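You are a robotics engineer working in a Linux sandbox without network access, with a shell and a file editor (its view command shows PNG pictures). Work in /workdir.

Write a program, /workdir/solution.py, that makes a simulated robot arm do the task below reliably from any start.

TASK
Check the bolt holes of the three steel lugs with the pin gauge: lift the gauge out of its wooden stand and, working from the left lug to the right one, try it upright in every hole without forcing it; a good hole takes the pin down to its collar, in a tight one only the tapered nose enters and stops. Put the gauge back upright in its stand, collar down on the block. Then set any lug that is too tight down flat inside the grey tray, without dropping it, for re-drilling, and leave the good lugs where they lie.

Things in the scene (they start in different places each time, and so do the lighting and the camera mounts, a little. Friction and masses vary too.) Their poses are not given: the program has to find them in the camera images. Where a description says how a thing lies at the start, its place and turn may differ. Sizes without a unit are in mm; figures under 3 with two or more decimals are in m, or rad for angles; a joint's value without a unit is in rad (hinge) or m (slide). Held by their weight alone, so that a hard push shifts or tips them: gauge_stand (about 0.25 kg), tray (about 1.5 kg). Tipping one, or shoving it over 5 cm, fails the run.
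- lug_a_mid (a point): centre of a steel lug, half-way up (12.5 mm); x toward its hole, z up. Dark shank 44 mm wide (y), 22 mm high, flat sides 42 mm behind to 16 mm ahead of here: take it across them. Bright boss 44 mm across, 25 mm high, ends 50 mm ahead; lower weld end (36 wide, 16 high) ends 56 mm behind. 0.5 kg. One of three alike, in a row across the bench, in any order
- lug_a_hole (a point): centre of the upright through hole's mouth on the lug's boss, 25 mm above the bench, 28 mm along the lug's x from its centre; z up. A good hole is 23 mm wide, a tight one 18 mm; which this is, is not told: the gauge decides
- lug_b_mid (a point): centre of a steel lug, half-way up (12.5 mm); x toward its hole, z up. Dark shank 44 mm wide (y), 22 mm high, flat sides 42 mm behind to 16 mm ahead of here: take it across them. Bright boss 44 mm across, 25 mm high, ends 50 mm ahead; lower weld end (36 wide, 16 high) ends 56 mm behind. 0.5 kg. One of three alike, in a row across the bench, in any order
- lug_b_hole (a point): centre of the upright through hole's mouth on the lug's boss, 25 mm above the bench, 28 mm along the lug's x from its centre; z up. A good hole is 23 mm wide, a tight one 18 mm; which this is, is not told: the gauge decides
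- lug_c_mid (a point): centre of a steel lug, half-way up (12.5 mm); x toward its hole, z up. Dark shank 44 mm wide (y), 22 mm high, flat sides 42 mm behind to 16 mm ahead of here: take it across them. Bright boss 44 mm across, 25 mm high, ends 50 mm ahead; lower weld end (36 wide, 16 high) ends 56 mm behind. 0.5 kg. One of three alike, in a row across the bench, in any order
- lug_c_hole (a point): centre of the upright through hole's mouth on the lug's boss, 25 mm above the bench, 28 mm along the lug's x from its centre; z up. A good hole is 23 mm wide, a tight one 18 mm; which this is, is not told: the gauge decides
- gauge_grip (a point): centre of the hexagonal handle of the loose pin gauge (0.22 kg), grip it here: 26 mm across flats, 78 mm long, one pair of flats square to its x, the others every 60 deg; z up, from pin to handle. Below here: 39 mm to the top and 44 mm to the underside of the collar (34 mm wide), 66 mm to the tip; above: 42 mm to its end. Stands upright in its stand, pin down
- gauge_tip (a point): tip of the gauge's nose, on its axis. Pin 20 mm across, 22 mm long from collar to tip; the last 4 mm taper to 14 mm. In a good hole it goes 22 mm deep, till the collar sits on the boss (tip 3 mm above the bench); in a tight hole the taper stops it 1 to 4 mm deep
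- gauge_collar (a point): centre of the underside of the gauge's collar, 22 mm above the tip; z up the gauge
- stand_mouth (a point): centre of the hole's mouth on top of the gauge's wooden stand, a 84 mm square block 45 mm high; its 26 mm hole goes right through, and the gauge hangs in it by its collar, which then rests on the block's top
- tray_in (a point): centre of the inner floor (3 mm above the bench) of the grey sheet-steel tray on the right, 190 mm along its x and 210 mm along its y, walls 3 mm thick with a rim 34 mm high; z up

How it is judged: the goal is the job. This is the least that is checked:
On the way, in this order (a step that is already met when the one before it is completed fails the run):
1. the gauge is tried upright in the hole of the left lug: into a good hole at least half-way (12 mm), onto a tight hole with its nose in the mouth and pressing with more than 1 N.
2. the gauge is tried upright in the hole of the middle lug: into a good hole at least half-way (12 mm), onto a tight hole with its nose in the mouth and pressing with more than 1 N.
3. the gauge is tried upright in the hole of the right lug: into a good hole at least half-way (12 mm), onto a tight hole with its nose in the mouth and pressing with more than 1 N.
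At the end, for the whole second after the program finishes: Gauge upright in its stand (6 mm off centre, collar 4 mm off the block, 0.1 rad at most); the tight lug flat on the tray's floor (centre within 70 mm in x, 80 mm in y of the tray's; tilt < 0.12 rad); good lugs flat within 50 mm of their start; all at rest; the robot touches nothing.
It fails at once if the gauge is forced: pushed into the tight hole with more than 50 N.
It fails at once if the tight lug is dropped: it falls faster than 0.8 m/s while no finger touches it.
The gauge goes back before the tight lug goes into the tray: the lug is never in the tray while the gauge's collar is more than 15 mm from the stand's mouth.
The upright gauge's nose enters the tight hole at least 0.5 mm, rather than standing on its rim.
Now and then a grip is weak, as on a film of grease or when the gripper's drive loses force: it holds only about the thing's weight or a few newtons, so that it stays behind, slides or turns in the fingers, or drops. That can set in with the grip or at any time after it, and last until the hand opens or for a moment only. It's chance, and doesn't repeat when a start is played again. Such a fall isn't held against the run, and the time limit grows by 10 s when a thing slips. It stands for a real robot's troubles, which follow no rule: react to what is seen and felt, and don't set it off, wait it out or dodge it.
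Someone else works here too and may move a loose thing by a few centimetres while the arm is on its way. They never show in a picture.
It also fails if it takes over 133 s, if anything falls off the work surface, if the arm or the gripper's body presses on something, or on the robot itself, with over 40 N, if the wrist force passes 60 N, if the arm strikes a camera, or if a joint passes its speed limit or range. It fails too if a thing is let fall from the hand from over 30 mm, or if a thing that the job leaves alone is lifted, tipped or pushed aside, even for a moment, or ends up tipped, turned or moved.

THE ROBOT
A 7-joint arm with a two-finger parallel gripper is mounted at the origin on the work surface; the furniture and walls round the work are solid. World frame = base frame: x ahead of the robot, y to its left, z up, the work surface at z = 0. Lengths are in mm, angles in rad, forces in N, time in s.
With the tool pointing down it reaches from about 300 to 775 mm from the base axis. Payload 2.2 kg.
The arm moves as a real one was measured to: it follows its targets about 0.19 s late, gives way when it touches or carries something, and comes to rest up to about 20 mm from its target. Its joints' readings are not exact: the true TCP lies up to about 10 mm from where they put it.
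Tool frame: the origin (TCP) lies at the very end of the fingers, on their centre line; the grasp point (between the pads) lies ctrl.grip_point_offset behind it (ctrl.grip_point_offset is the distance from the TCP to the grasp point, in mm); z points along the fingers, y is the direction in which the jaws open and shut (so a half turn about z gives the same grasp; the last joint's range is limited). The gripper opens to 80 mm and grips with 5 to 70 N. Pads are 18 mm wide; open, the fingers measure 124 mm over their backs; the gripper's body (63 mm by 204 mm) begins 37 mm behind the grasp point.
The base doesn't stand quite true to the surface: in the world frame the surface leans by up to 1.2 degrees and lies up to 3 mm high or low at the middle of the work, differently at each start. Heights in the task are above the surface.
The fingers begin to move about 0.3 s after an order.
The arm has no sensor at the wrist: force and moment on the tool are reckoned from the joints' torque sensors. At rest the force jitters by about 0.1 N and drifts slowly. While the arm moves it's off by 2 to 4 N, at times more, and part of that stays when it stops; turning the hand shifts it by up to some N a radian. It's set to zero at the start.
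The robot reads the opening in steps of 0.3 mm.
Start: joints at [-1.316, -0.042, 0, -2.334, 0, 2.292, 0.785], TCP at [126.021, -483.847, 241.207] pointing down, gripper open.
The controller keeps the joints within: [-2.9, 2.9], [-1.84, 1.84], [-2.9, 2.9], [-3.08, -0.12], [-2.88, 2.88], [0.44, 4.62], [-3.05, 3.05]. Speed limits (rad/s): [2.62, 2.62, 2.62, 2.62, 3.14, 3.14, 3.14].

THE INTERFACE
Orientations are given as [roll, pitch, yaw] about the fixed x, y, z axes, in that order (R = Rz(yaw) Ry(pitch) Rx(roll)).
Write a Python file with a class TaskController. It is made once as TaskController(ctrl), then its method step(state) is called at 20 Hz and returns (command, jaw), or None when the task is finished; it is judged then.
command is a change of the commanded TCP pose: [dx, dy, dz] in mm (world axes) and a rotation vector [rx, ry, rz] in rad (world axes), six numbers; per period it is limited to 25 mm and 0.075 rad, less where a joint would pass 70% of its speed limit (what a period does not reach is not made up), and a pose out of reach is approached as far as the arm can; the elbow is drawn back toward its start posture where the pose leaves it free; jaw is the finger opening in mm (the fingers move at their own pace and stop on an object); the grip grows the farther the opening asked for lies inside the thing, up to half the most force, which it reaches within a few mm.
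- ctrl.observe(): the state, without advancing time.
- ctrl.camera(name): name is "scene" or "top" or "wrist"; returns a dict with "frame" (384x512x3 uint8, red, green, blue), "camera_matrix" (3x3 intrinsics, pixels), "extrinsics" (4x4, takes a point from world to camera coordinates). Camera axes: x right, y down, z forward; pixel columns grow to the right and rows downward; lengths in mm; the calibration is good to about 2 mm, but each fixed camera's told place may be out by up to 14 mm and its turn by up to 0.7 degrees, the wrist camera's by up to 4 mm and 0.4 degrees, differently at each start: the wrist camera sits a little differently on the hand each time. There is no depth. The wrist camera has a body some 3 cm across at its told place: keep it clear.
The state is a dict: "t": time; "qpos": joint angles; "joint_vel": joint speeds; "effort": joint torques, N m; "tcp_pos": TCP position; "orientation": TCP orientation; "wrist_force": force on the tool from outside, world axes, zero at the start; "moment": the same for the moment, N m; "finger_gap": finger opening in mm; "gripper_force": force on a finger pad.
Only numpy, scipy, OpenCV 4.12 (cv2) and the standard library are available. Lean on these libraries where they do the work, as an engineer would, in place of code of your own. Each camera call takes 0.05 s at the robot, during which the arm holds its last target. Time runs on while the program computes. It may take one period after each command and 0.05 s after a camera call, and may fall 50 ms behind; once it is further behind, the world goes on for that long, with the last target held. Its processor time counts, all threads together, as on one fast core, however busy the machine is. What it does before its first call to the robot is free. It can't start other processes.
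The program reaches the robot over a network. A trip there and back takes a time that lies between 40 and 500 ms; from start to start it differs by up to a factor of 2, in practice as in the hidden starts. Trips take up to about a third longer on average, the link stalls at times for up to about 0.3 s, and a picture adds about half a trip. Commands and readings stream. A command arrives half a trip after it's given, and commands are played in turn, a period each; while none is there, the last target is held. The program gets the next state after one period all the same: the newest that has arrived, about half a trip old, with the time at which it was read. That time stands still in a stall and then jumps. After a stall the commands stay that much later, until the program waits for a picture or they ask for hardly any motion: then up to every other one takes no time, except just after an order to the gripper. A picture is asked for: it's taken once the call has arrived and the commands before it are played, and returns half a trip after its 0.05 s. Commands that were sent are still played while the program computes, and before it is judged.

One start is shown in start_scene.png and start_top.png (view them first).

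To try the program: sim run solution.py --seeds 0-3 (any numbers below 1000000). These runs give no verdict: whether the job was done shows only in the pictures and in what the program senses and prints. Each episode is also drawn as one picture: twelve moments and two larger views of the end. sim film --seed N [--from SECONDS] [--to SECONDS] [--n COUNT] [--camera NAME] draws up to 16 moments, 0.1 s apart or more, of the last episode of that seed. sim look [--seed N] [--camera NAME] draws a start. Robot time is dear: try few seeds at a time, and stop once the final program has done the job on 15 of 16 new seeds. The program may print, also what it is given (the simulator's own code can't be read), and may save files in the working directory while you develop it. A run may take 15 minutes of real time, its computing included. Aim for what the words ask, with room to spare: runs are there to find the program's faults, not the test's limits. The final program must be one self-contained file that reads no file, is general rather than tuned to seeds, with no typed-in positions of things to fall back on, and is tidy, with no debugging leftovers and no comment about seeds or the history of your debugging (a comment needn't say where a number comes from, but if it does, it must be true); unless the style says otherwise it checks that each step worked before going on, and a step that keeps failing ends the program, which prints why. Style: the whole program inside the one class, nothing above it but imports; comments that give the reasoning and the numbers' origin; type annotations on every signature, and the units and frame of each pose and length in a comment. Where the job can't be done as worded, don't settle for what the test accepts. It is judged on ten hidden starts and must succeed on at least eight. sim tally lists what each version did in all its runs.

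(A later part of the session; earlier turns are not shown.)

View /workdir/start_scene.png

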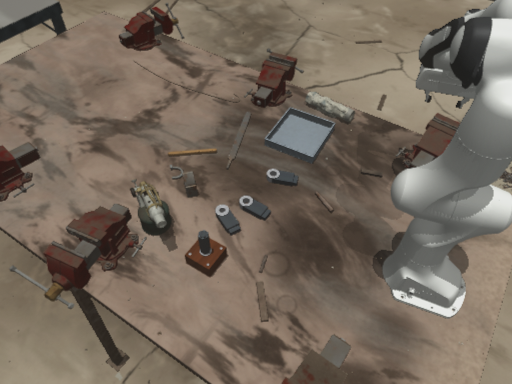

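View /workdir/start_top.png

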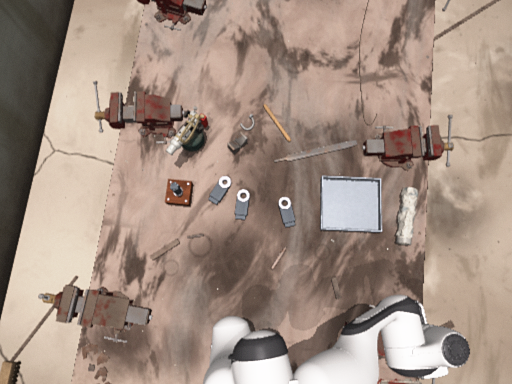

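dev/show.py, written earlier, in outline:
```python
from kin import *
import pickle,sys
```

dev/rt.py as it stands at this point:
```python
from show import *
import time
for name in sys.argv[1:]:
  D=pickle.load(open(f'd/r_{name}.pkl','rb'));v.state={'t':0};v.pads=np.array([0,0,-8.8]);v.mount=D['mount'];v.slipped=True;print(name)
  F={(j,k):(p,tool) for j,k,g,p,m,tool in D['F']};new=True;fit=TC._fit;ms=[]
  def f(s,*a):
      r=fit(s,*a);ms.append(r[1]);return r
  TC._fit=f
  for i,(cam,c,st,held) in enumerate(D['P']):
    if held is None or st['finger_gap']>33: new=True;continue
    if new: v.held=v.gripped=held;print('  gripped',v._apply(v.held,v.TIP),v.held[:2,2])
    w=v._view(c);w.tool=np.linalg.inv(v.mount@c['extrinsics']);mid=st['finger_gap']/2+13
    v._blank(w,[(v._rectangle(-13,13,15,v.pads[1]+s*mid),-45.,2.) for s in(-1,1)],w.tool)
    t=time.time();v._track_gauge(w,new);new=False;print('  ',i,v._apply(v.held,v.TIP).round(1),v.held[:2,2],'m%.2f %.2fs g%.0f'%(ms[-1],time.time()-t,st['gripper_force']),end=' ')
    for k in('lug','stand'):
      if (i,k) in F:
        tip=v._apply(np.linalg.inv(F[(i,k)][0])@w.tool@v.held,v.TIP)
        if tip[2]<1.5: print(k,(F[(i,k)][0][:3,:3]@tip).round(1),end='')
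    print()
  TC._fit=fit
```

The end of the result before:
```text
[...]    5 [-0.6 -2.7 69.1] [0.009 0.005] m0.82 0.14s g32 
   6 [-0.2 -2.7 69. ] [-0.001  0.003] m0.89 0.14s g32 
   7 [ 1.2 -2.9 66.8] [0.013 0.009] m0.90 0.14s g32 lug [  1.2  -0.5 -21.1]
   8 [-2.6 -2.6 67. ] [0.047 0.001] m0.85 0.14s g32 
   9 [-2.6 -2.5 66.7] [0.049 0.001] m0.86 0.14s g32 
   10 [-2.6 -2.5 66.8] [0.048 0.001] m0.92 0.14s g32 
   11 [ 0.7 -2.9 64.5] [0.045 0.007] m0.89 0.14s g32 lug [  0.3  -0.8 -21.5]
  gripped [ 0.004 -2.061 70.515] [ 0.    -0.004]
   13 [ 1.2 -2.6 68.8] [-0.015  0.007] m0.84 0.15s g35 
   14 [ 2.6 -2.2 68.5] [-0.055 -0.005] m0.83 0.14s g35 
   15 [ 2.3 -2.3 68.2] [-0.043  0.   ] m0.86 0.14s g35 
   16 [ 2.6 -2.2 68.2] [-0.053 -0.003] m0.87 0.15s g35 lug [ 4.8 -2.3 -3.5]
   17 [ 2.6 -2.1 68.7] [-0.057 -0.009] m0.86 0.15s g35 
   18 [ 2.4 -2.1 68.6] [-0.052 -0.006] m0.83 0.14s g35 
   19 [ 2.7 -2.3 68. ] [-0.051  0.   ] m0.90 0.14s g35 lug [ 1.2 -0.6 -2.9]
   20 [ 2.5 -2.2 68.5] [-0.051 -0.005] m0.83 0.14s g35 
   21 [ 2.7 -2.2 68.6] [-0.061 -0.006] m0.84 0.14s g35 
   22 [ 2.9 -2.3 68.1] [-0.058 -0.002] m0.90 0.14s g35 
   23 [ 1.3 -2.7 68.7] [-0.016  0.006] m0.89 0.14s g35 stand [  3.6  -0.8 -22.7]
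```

```bash
cd /workdir/dev; cat > z2.py <<'E'
from show import *
out=[]
for name,i in eval(sys.argv[1]):
    D=pickle.load(open(f'd/r_{name}.pkl','rb'));cam,c,st,held=D['P'][i];w=v._view(c);s=1.3;im=cv2.resize(c['frame'][...,::-1],None,fx=s,fy=s,interpolation=cv2.INTER_CUBIC);im=(255*(im/255.)**.7).astype(np.uint8)
    last={k:p for j,k,g,p,m,tool in D['F'] if j==i}
    for k,p in last.items():
        if k!='gauge' or len(sys.argv)>2:draw(im,w,getattr(v,k+'_model'),p,s,(0,0,255) if k!='gauge' else (0,255,255))
    cv2.putText(im,f'{name} {i}',(5,25),0,.8,(255,255,0),2);out.append(im)
out+=[out[0]*0]*(-len(out)%3)
cv2.imwrite('../m2.png',np.vstack([np.hstack(out[i:i+3]) for i in range(0,len(out),3)]))
E
python3 show.py 987c 12 30 >/dev/null; python3 z2.py "[('0e7a',9),('0e7a',15),('0e7a',16),('987c',6),('987c',7),('987c',8),('0090',2),('0090',-3),('0090',-1)]"; python3 show.py 0090 55 90 >/tmp/o; cut -c1-100 /tmp/o;  python3 z2.py "[('0e7a',9),('0e7a',15),('0e7a',16),('987c',6),('987c',7),('987c',8),('0090',2),('0090',23),('0090',24)]"; python3 - <<'E'
import cv2
a=cv2.imread('../m2.png');import os;os.system('python3 show.py 987c 12 30 >/dev/null');cv2.imwrite('../m2.png',a)
E
```

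View /workdir/m2.png

View /workdir/m.png

```text
18 56.8 gauge 0.92 [550.021 325.375  53.311] [-0.016 -0.015] 3.063 tip in tool [-0.142  1.151 75.098
18 56.8 stand 0.97 [548.605 324.705  52.998] [-0.017 -0.018] 0.349
19 59.6 stand 0.84 [548.989 325.029  52.937] [-0.02 -0.02] 0.349
19 59.6 gauge 0.87 [550.713 325.745  52.703] [-0.018 -0.021] 3.064 tip in tool [ -4.135   5.353 157.
20 63.8 lug 0.91 [488.119  27.481  24.718] [ 0.001 -0.011] -0.447
21 65.9 lug 0.82 [488.08   27.221  26.342] [-0.001 -0.009] -0.430
22 72.5 lug 0.74 [486.491  28.161  83.818] [-0.002 -0.009] -0.436
23 75.5 tray 0.71 [ 481.675 -327.259   34.001] [ 0. -0.] -0.054
24 81.3 lug 0.81 [ 533.888 -377.564   23.209] [ 0.004 -0.001] -0.021
24 81.3 tray 0.35 [ 490.661 -373.03    27.415] [ 0.007 -0.003] -0.087
```

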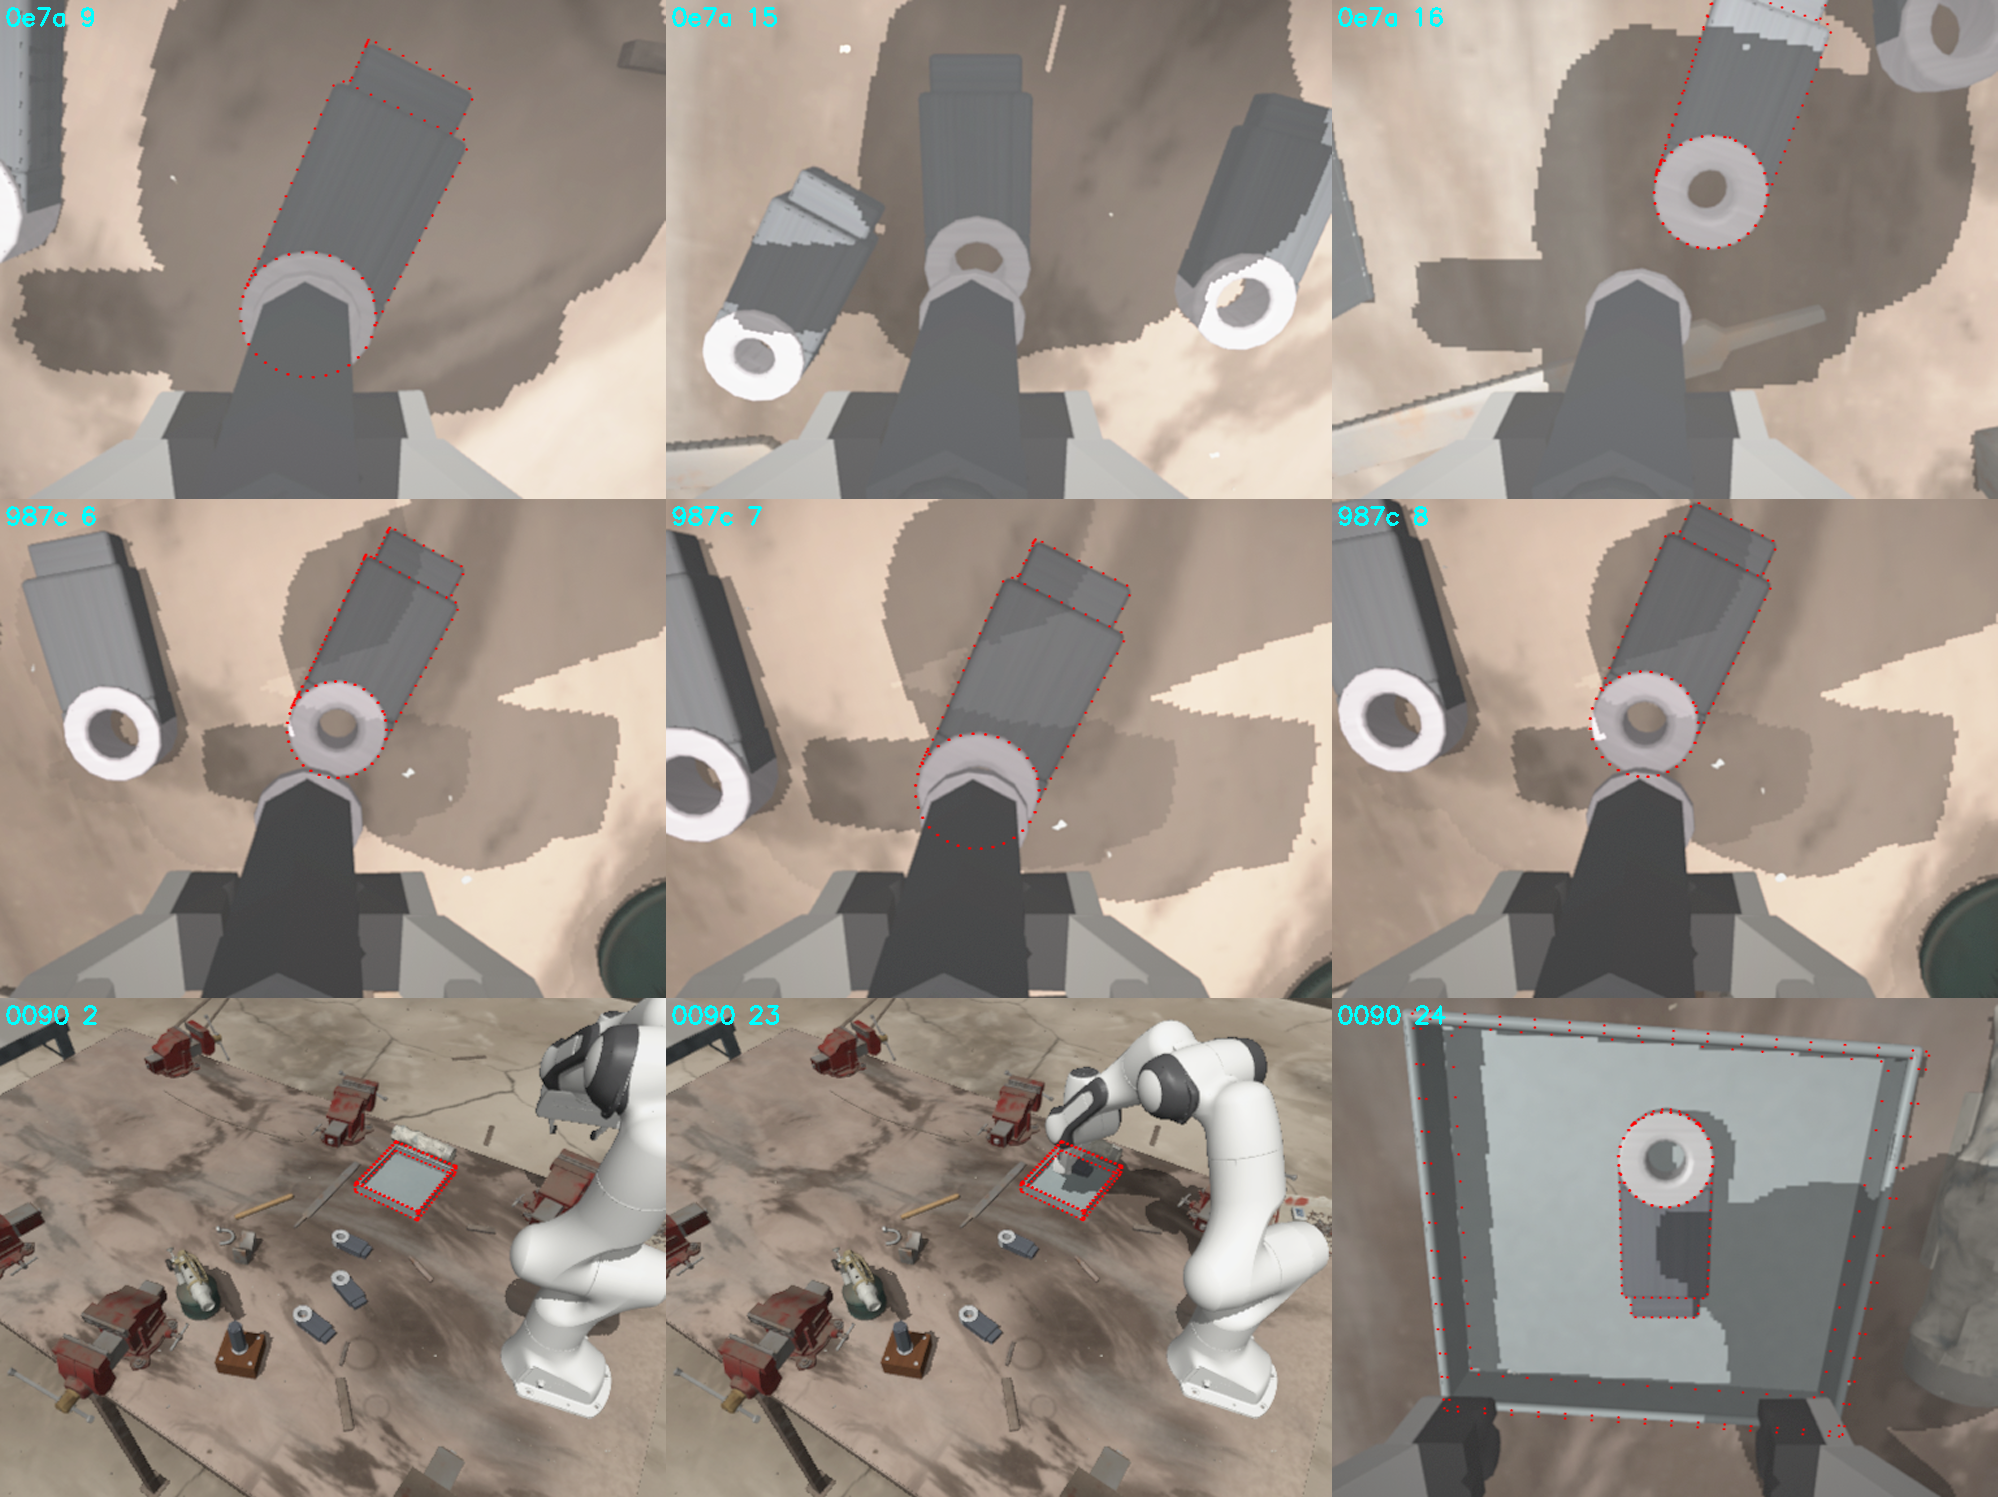

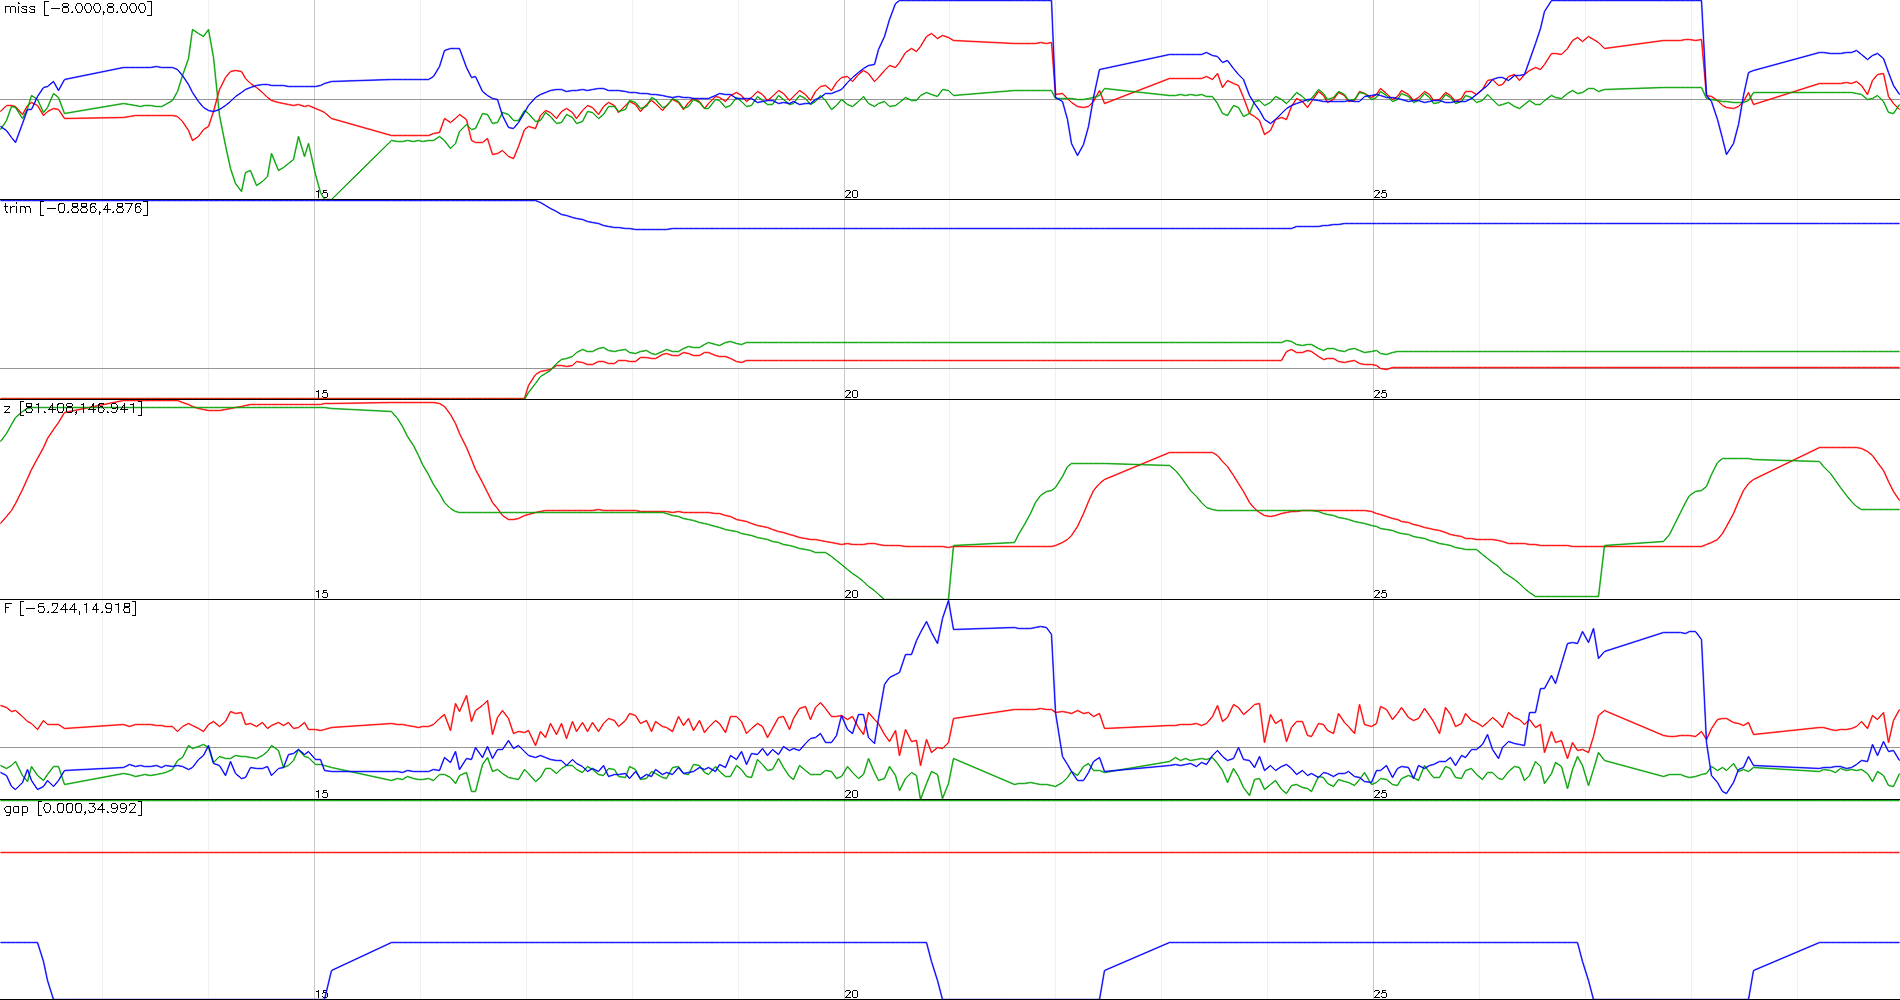

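```bash
cd /workdir/dev; cat > rt3.py <<'E'
from show import *
from types import SimpleNamespace as NS
ring=NS(solids=[],marks=[(v._circle(22,16),0.)],pitch=2.2)
cases=[('0090',6,7,22,78.8),('0090',11,12,2.7,75.8),('0090',14,15,22,75.8),('0e7a',6,7,22,74),('0e7a',12,13,22,76.1),('0e7a',17,18,2.7,77.4),('a6a6',6,7,22,74),('a6a6',9,10,2.7,74),('a6a6',11,12,2.7,74),('987c',6,7,2.7,74.3),('987c',8,9,2.7,74.3),('913a',5,7,22,66.8),('913a',17,19,2.7,68.5)]
for name,i,j,dep,tz in cases:
    D=pickle.load(open(f'd/r_{name}.pkl','rb'));F={(a,k):(p,tool) for a,k,g,p,m,tool in D['F']};v.mount=D['mount']
    zt=v._apply(F[(j,'gauge')][1],(0,0,tz))[2]+dep
    w=v._view(D['P'][i][1]);v._blank(w,v.gauge_model.solids,F[(i,'gauge')][0]);p=F[(i,'lug')][0];o=[]
    for m,sl in((v.lug_model,.01),(v.lug_model,.05),(ring,.005)):
        q=p
        for _ in range(2):q,s=v._fit(w,m,q,(9,9,15,sl,sl,.1))
        o+=['%.1f (%.3f %.3f)'%(q[2,3]-zt,*q[:2,2])]
    print(name,i,'logged %.1f'%(p[2,3]-zt),o,'stand tilt',F[(3,'stand') if name!='913a' else (2,'stand')][0][:2,2])
E
OMP_NUM_THREADS=1 python3 rt3.py; python3 - <<'E'
from show import *
out=[]
for name,i in(('987c',8),('a6a6',11),('0090',11)):
    D=pickle.load(open(f'd/r_{name}.pkl','rb'));w=v._view(D['P'][i][1]);p=[p for j,k,g,p,m,t in D['F'] if j==i and k=='lug'][-1]
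    im=cv2.resize(D['P'][i][1]['frame'][...,::-1],None,fx=4,fy=4,interpolation=cv2.INTER_CUBIC);draw(im,w,v.lug_model,p,4,(0,0,255));u=v._pixels(w,v._apply(p,v.LUG_CENTRE))*4;x=int(u[0])-320;out.append(im[:1050,x:x+640])
cv2.imwrite('../m.png',np.hstack(out))
E
```

View /workdir/m.png

```text
0090 6 logged -0.7 ['-0.9 (0.006 -0.001)', '-1.4 (0.012 -0.015)', '-2.2 (0.002 -0.000)'] stand tilt [-0.009 -0.007]
0090 11 logged -0.0 ['-0.1 (0.003 -0.012)', '-0.3 (-0.002 -0.033)', '-0.9 (0.002 -0.006)'] stand tilt [-0.009 -0.007]
0090 14 logged -0.5 ['-0.5 (0.004 0.002)', '-1.6 (-0.042 0.002)', '-1.0 (0.001 0.001)'] stand tilt [-0.009 -0.007]
0e7a 6 logged -0.9 ['-0.7 (-0.009 -0.001)', '-0.6 (-0.039 -0.027)', '-0.1 (-0.004 -0.000)'] stand tilt [-0.009  0.001]
0e7a 12 logged -0.4 ['-0.5 (-0.009 -0.002)', '-0.2 (-0.038 0.002)', '-0.4 (-0.003 -0.001)'] stand tilt [-0.009  0.001]
0e7a 17 logged -0.5 ['-0.6 (-0.017 0.001)', '-0.3 (-0.040 -0.000)', '-0.2 (-0.008 -0.001)'] stand tilt [-0.009  0.001]
a6a6 6 logged 0.4 ['0.3 (0.003 0.000)', '-2.5 (0.044 -0.004)', '-3.7 (0.001 0.000)'] stand tilt [-0.002 -0.001]
a6a6 9 logged 0.5 ['-0.3 (0.011 0.009)', '-0.9 (0.023 0.011)', '-1.6 (0.002 0.003)'] stand tilt [-0.002 -0.001]
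a6a6 11 logged -0.5 ['-0.8 (0.009 0.000)', '-0.8 (0.002 -0.023)', '-1.4 (0.004 0.006)'] stand tilt [-0.002 -0.001]
987c 6 logged 3.0 ['3.0 (-0.005 -0.004)', '0.2 (0.024 -0.023)', '-2.4 (-0.002 -0.002)'] stand tilt [-0.011 -0.004]
987c 8 logged 3.1 ['3.2 (-0.014 -0.000)', '-0.7 (0.017 -0.044)', '-2.7 (-0.012 0.000)'] stand tilt [-0.011 -0.004]
913a 5 logged -1.7 ['-1.0 (-0.006 0.017)', '-1.8 (0.011 0.024)', '-3.3 (-0.002 0.012)'] stand tilt [0.002 0.   ]
913a 17 logged 0.9 ['1.0 (-0.003 -0.001)', '0.9 (-0.002 -0.005)', '0.6 (-0.005 0.001)'] stand tilt [0.002 0.   ]
```

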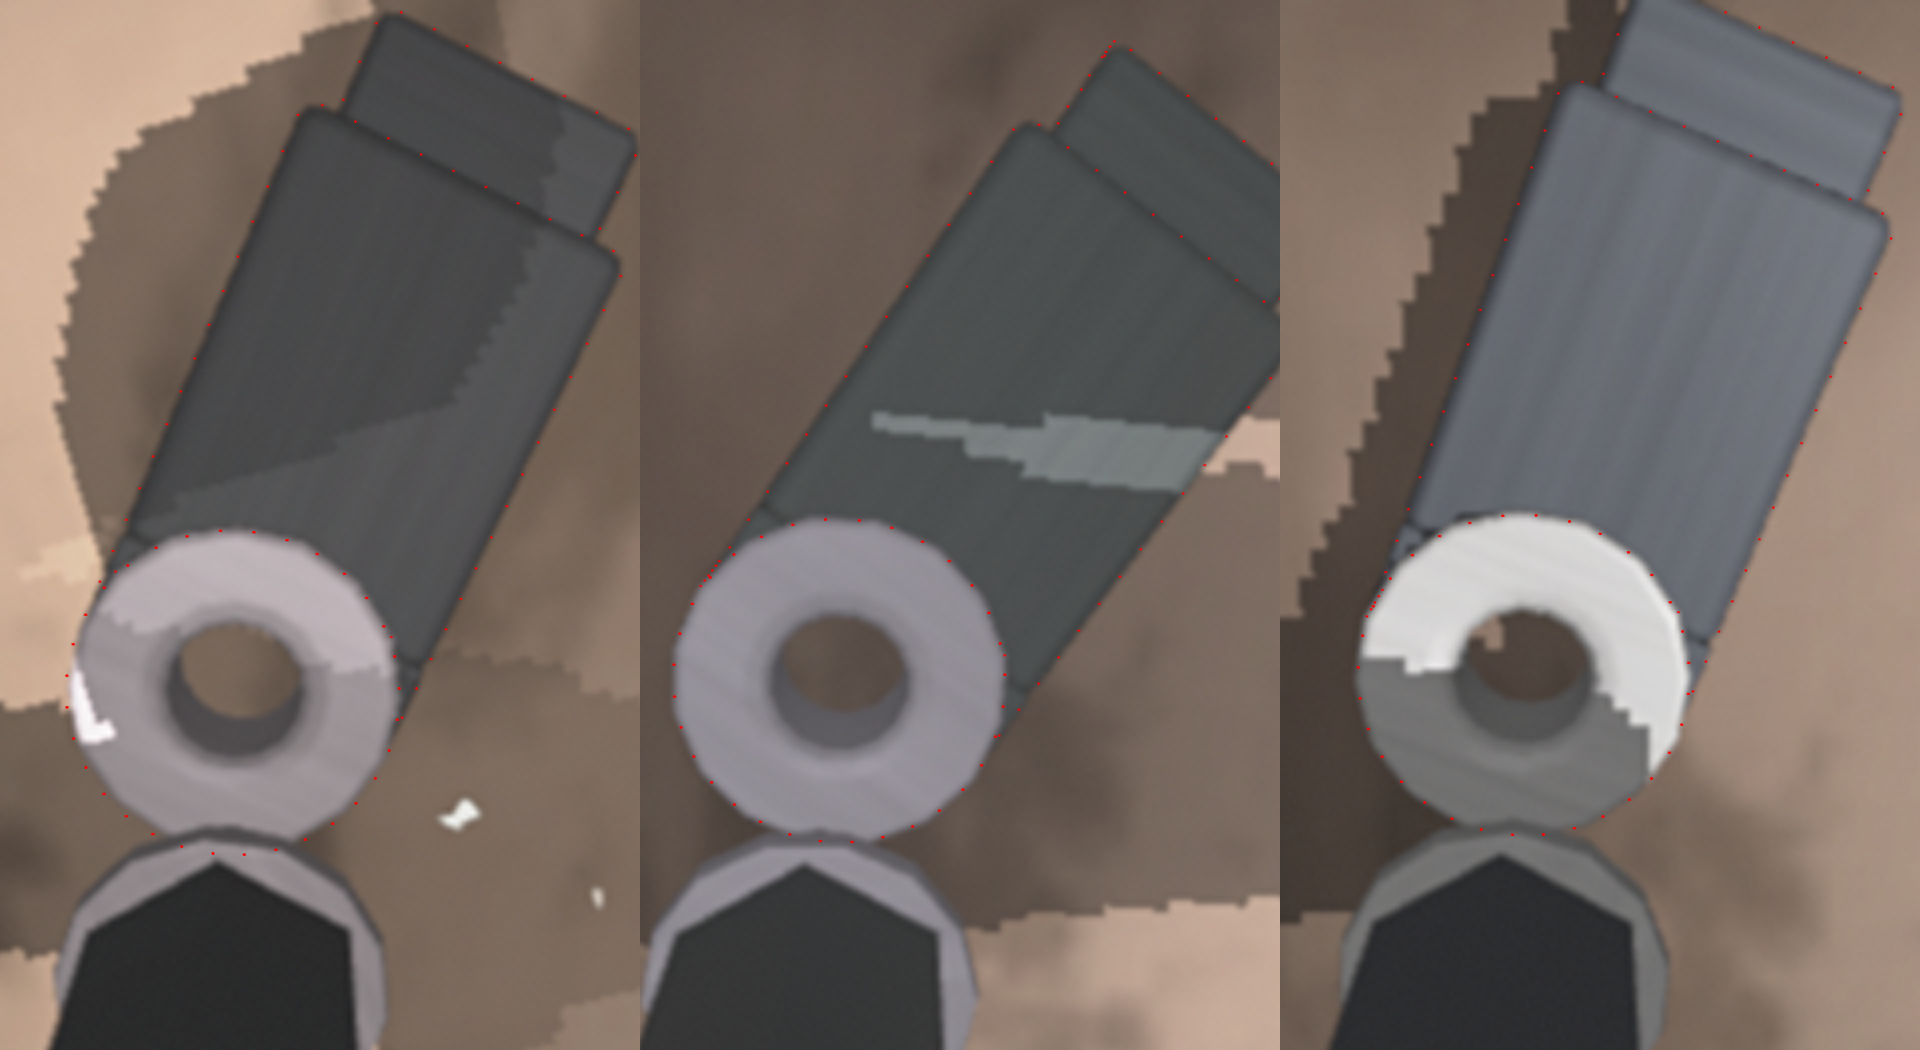

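```bash
cd /workdir/dev; cat > rt4.py <<'E'
from show import *
from scipy.optimize import least_squares
def meas(w,model,pose,reach=2.5):
    loc,d=v._edges(w,model,pose);P=v._apply(pose,loc);px=v._pixels(w,P);n=v._normals(w,P,d@pose[:3,:3].T);st=np.arange(-reach-1,reach+1.1,.25);ac=px[:,None]+st[:,None]*n[:,None]
    ok=v._sample(w.clear,ac).min(1)>.9;pr=cv2.remap(w.colour,ac.astype(np.float32),None,cv2.INTER_CUBIC);g=np.linalg.norm(pr[:,4:]-pr[:,:-4],axis=2);ok&=g.max(1)>12;a=g.argmax(1);ok&=(a>1)&(a<g.shape[1]-2)
    gg=np.maximum(g-.7*g.max(1,keepdims=True),0)+1e-9;m=(gg*st[2:-2]).sum(1)/gg.sum(1);sg=np.sign(pr[:,-1].sum(1)-pr[:,0].sum(1))
    return loc[ok],(px+m[:,None]*n)[ok],n[ok],sg[ok]
for name in('0090','0e7a','a6a6','987c','913a'):
  D=pickle.load(open(f'd/r_{name}.pkl','rb'));F={(a,k):(p,tool) for a,k,g,p,m,tool in D['F'] if m>.7 and tool is not None};O=[]
  for (i,k),(p,tool) in F.items():
    if k in('tray','gauge'):continue
    c=D['P'][i][1];w=v._view(c);w.clear[300:]=0
    if (i,'gauge') in F: v._blank(w,v.gauge_model.solids,F[(i,'gauge')][0])
    O.append((c['extrinsics']@p,*meas(w,getattr(v,k+'_model'),p),k))
  K=c['camera_matrix']
  def res(x,use):
    r=[];y=x[:5]*use
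    for j,(T,loc,px,n,sg,k) in enumerate(O):
        d=x[5+6*j:11+6*j];X=v._apply(T@v._pose(d[:3],d[3:]),loc);u=X[:,:2]/X[:,2:];u=u*(1+y[0]*(u**2).sum(1,keepdims=True))*[1+y[1],1+y[1]+y[2]];u=u*K[0,0]+K[:2,2]
        r+=[((u-px)*n).sum(1)+y[3]*sg,d[3:5]/.05]
    return np.concatenate(r+[x[:5]*.1])
  for use in([0,0,0,0,0],[1,0,0,0,0],[0,0,0,1,0],[1,0,1,1,0],[1,1,1,1,0]):
    s=least_squares(res,np.zeros(5+6*len(O)),args=(np.array(use),),loss='soft_l1',f_scale=.3,x_scale='jac',max_nfev=15);print(name,use,'%.0f'%s.cost,'k1,f,aspect,bias',s.x[:4])
E
OMP_NUM_THREADS=1 python3 rt4.py
```

```text
0090 [0, 0, 0, 0, 0] 94 k1,f,aspect,bias [0. 0. 0. 0.]
0090 [1, 0, 0, 0, 0] 91 k1,f,aspect,bias [ 0.044 -0.     0.     0.   ]
0090 [0, 0, 0, 1, 0] 88 k1,f,aspect,bias [0.    0.    0.    0.232]
0090 [1, 0, 1, 1, 0] 87 k1,f,aspect,bias [0.021 0.    0.002 0.2  ]
0090 [1, 1, 1, 1, 0] 86 k1,f,aspect,bias [ 0.011 -0.032  0.001  0.206]
0e7a [0, 0, 0, 0, 0] 47 k1,f,aspect,bias [0. 0. 0. 0.]
0e7a [1, 0, 0, 0, 0] 47 k1,f,aspect,bias [-0.006  0.    -0.     0.   ]
0e7a [0, 0, 0, 1, 0] 45 k1,f,aspect,bias [0.    0.    0.    0.183]
0e7a [1, 0, 1, 1, 0] 45 k1,f,aspect,bias [-0.022  0.     0.003  0.177]
0e7a [1, 1, 1, 1, 0] 45 k1,f,aspect,bias [-0.023 -0.001  0.003  0.176]
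a6a6 [0, 0, 0, 0, 0] 104 k1,f,aspect,bias [0. 0. 0. 0.]
a6a6 [1, 0, 0, 0, 0] 104 k1,f,aspect,bias [-0.011  0.     0.    -0.   ]
a6a6 [0, 0, 0, 1, 0] 74 k1,f,aspect,bias [0.    0.    0.    0.525]
a6a6 [1, 0, 1, 1, 0] 73 k1,f,aspect,bias [ 0.017 -0.    -0.001  0.539]
a6a6 [1, 1, 1, 1, 0] 70 k1,f,aspect,bias [-0.01  -0.075 -0.002  0.457]
987c [0, 0, 0, 0, 0] 66 k1,f,aspect,bias [0. 0. 0. 0.]
987c [1, 0, 0, 0, 0] 66 k1,f,aspect,bias [-0.012  0.     0.     0.   ]
987c [0, 0, 0, 1, 0] 43 k1,f,aspect,bias [0.    0.    0.    0.532]
987c [1, 0, 1, 1, 0] 42 k1,f,aspect,bias [-0.002 -0.     0.004  0.54 ]
987c [1, 1, 1, 1, 0] 40 k1,f,aspect,bias [-0.028 -0.063  0.003  0.447]
913a [0, 0, 0, 0, 0] 102 k1,f,aspect,bias [0. 0. 0. 0.]
913a [1, 0, 0, 0, 0] 99 k1,f,aspect,bias [ 0.038  0.     0.    -0.   ]
913a [0, 0, 0, 1, 0] 102 k1,f,aspect,bias [0.    0.    0.    0.046]
913a [1, 0, 1, 1, 0] 98 k1,f,aspect,bias [ 0.04  -0.    -0.001  0.06 ]
913a [1, 1, 1, 1, 0] 98 k1,f,aspect,bias [ 0.036 -0.01  -0.001  0.061]
```

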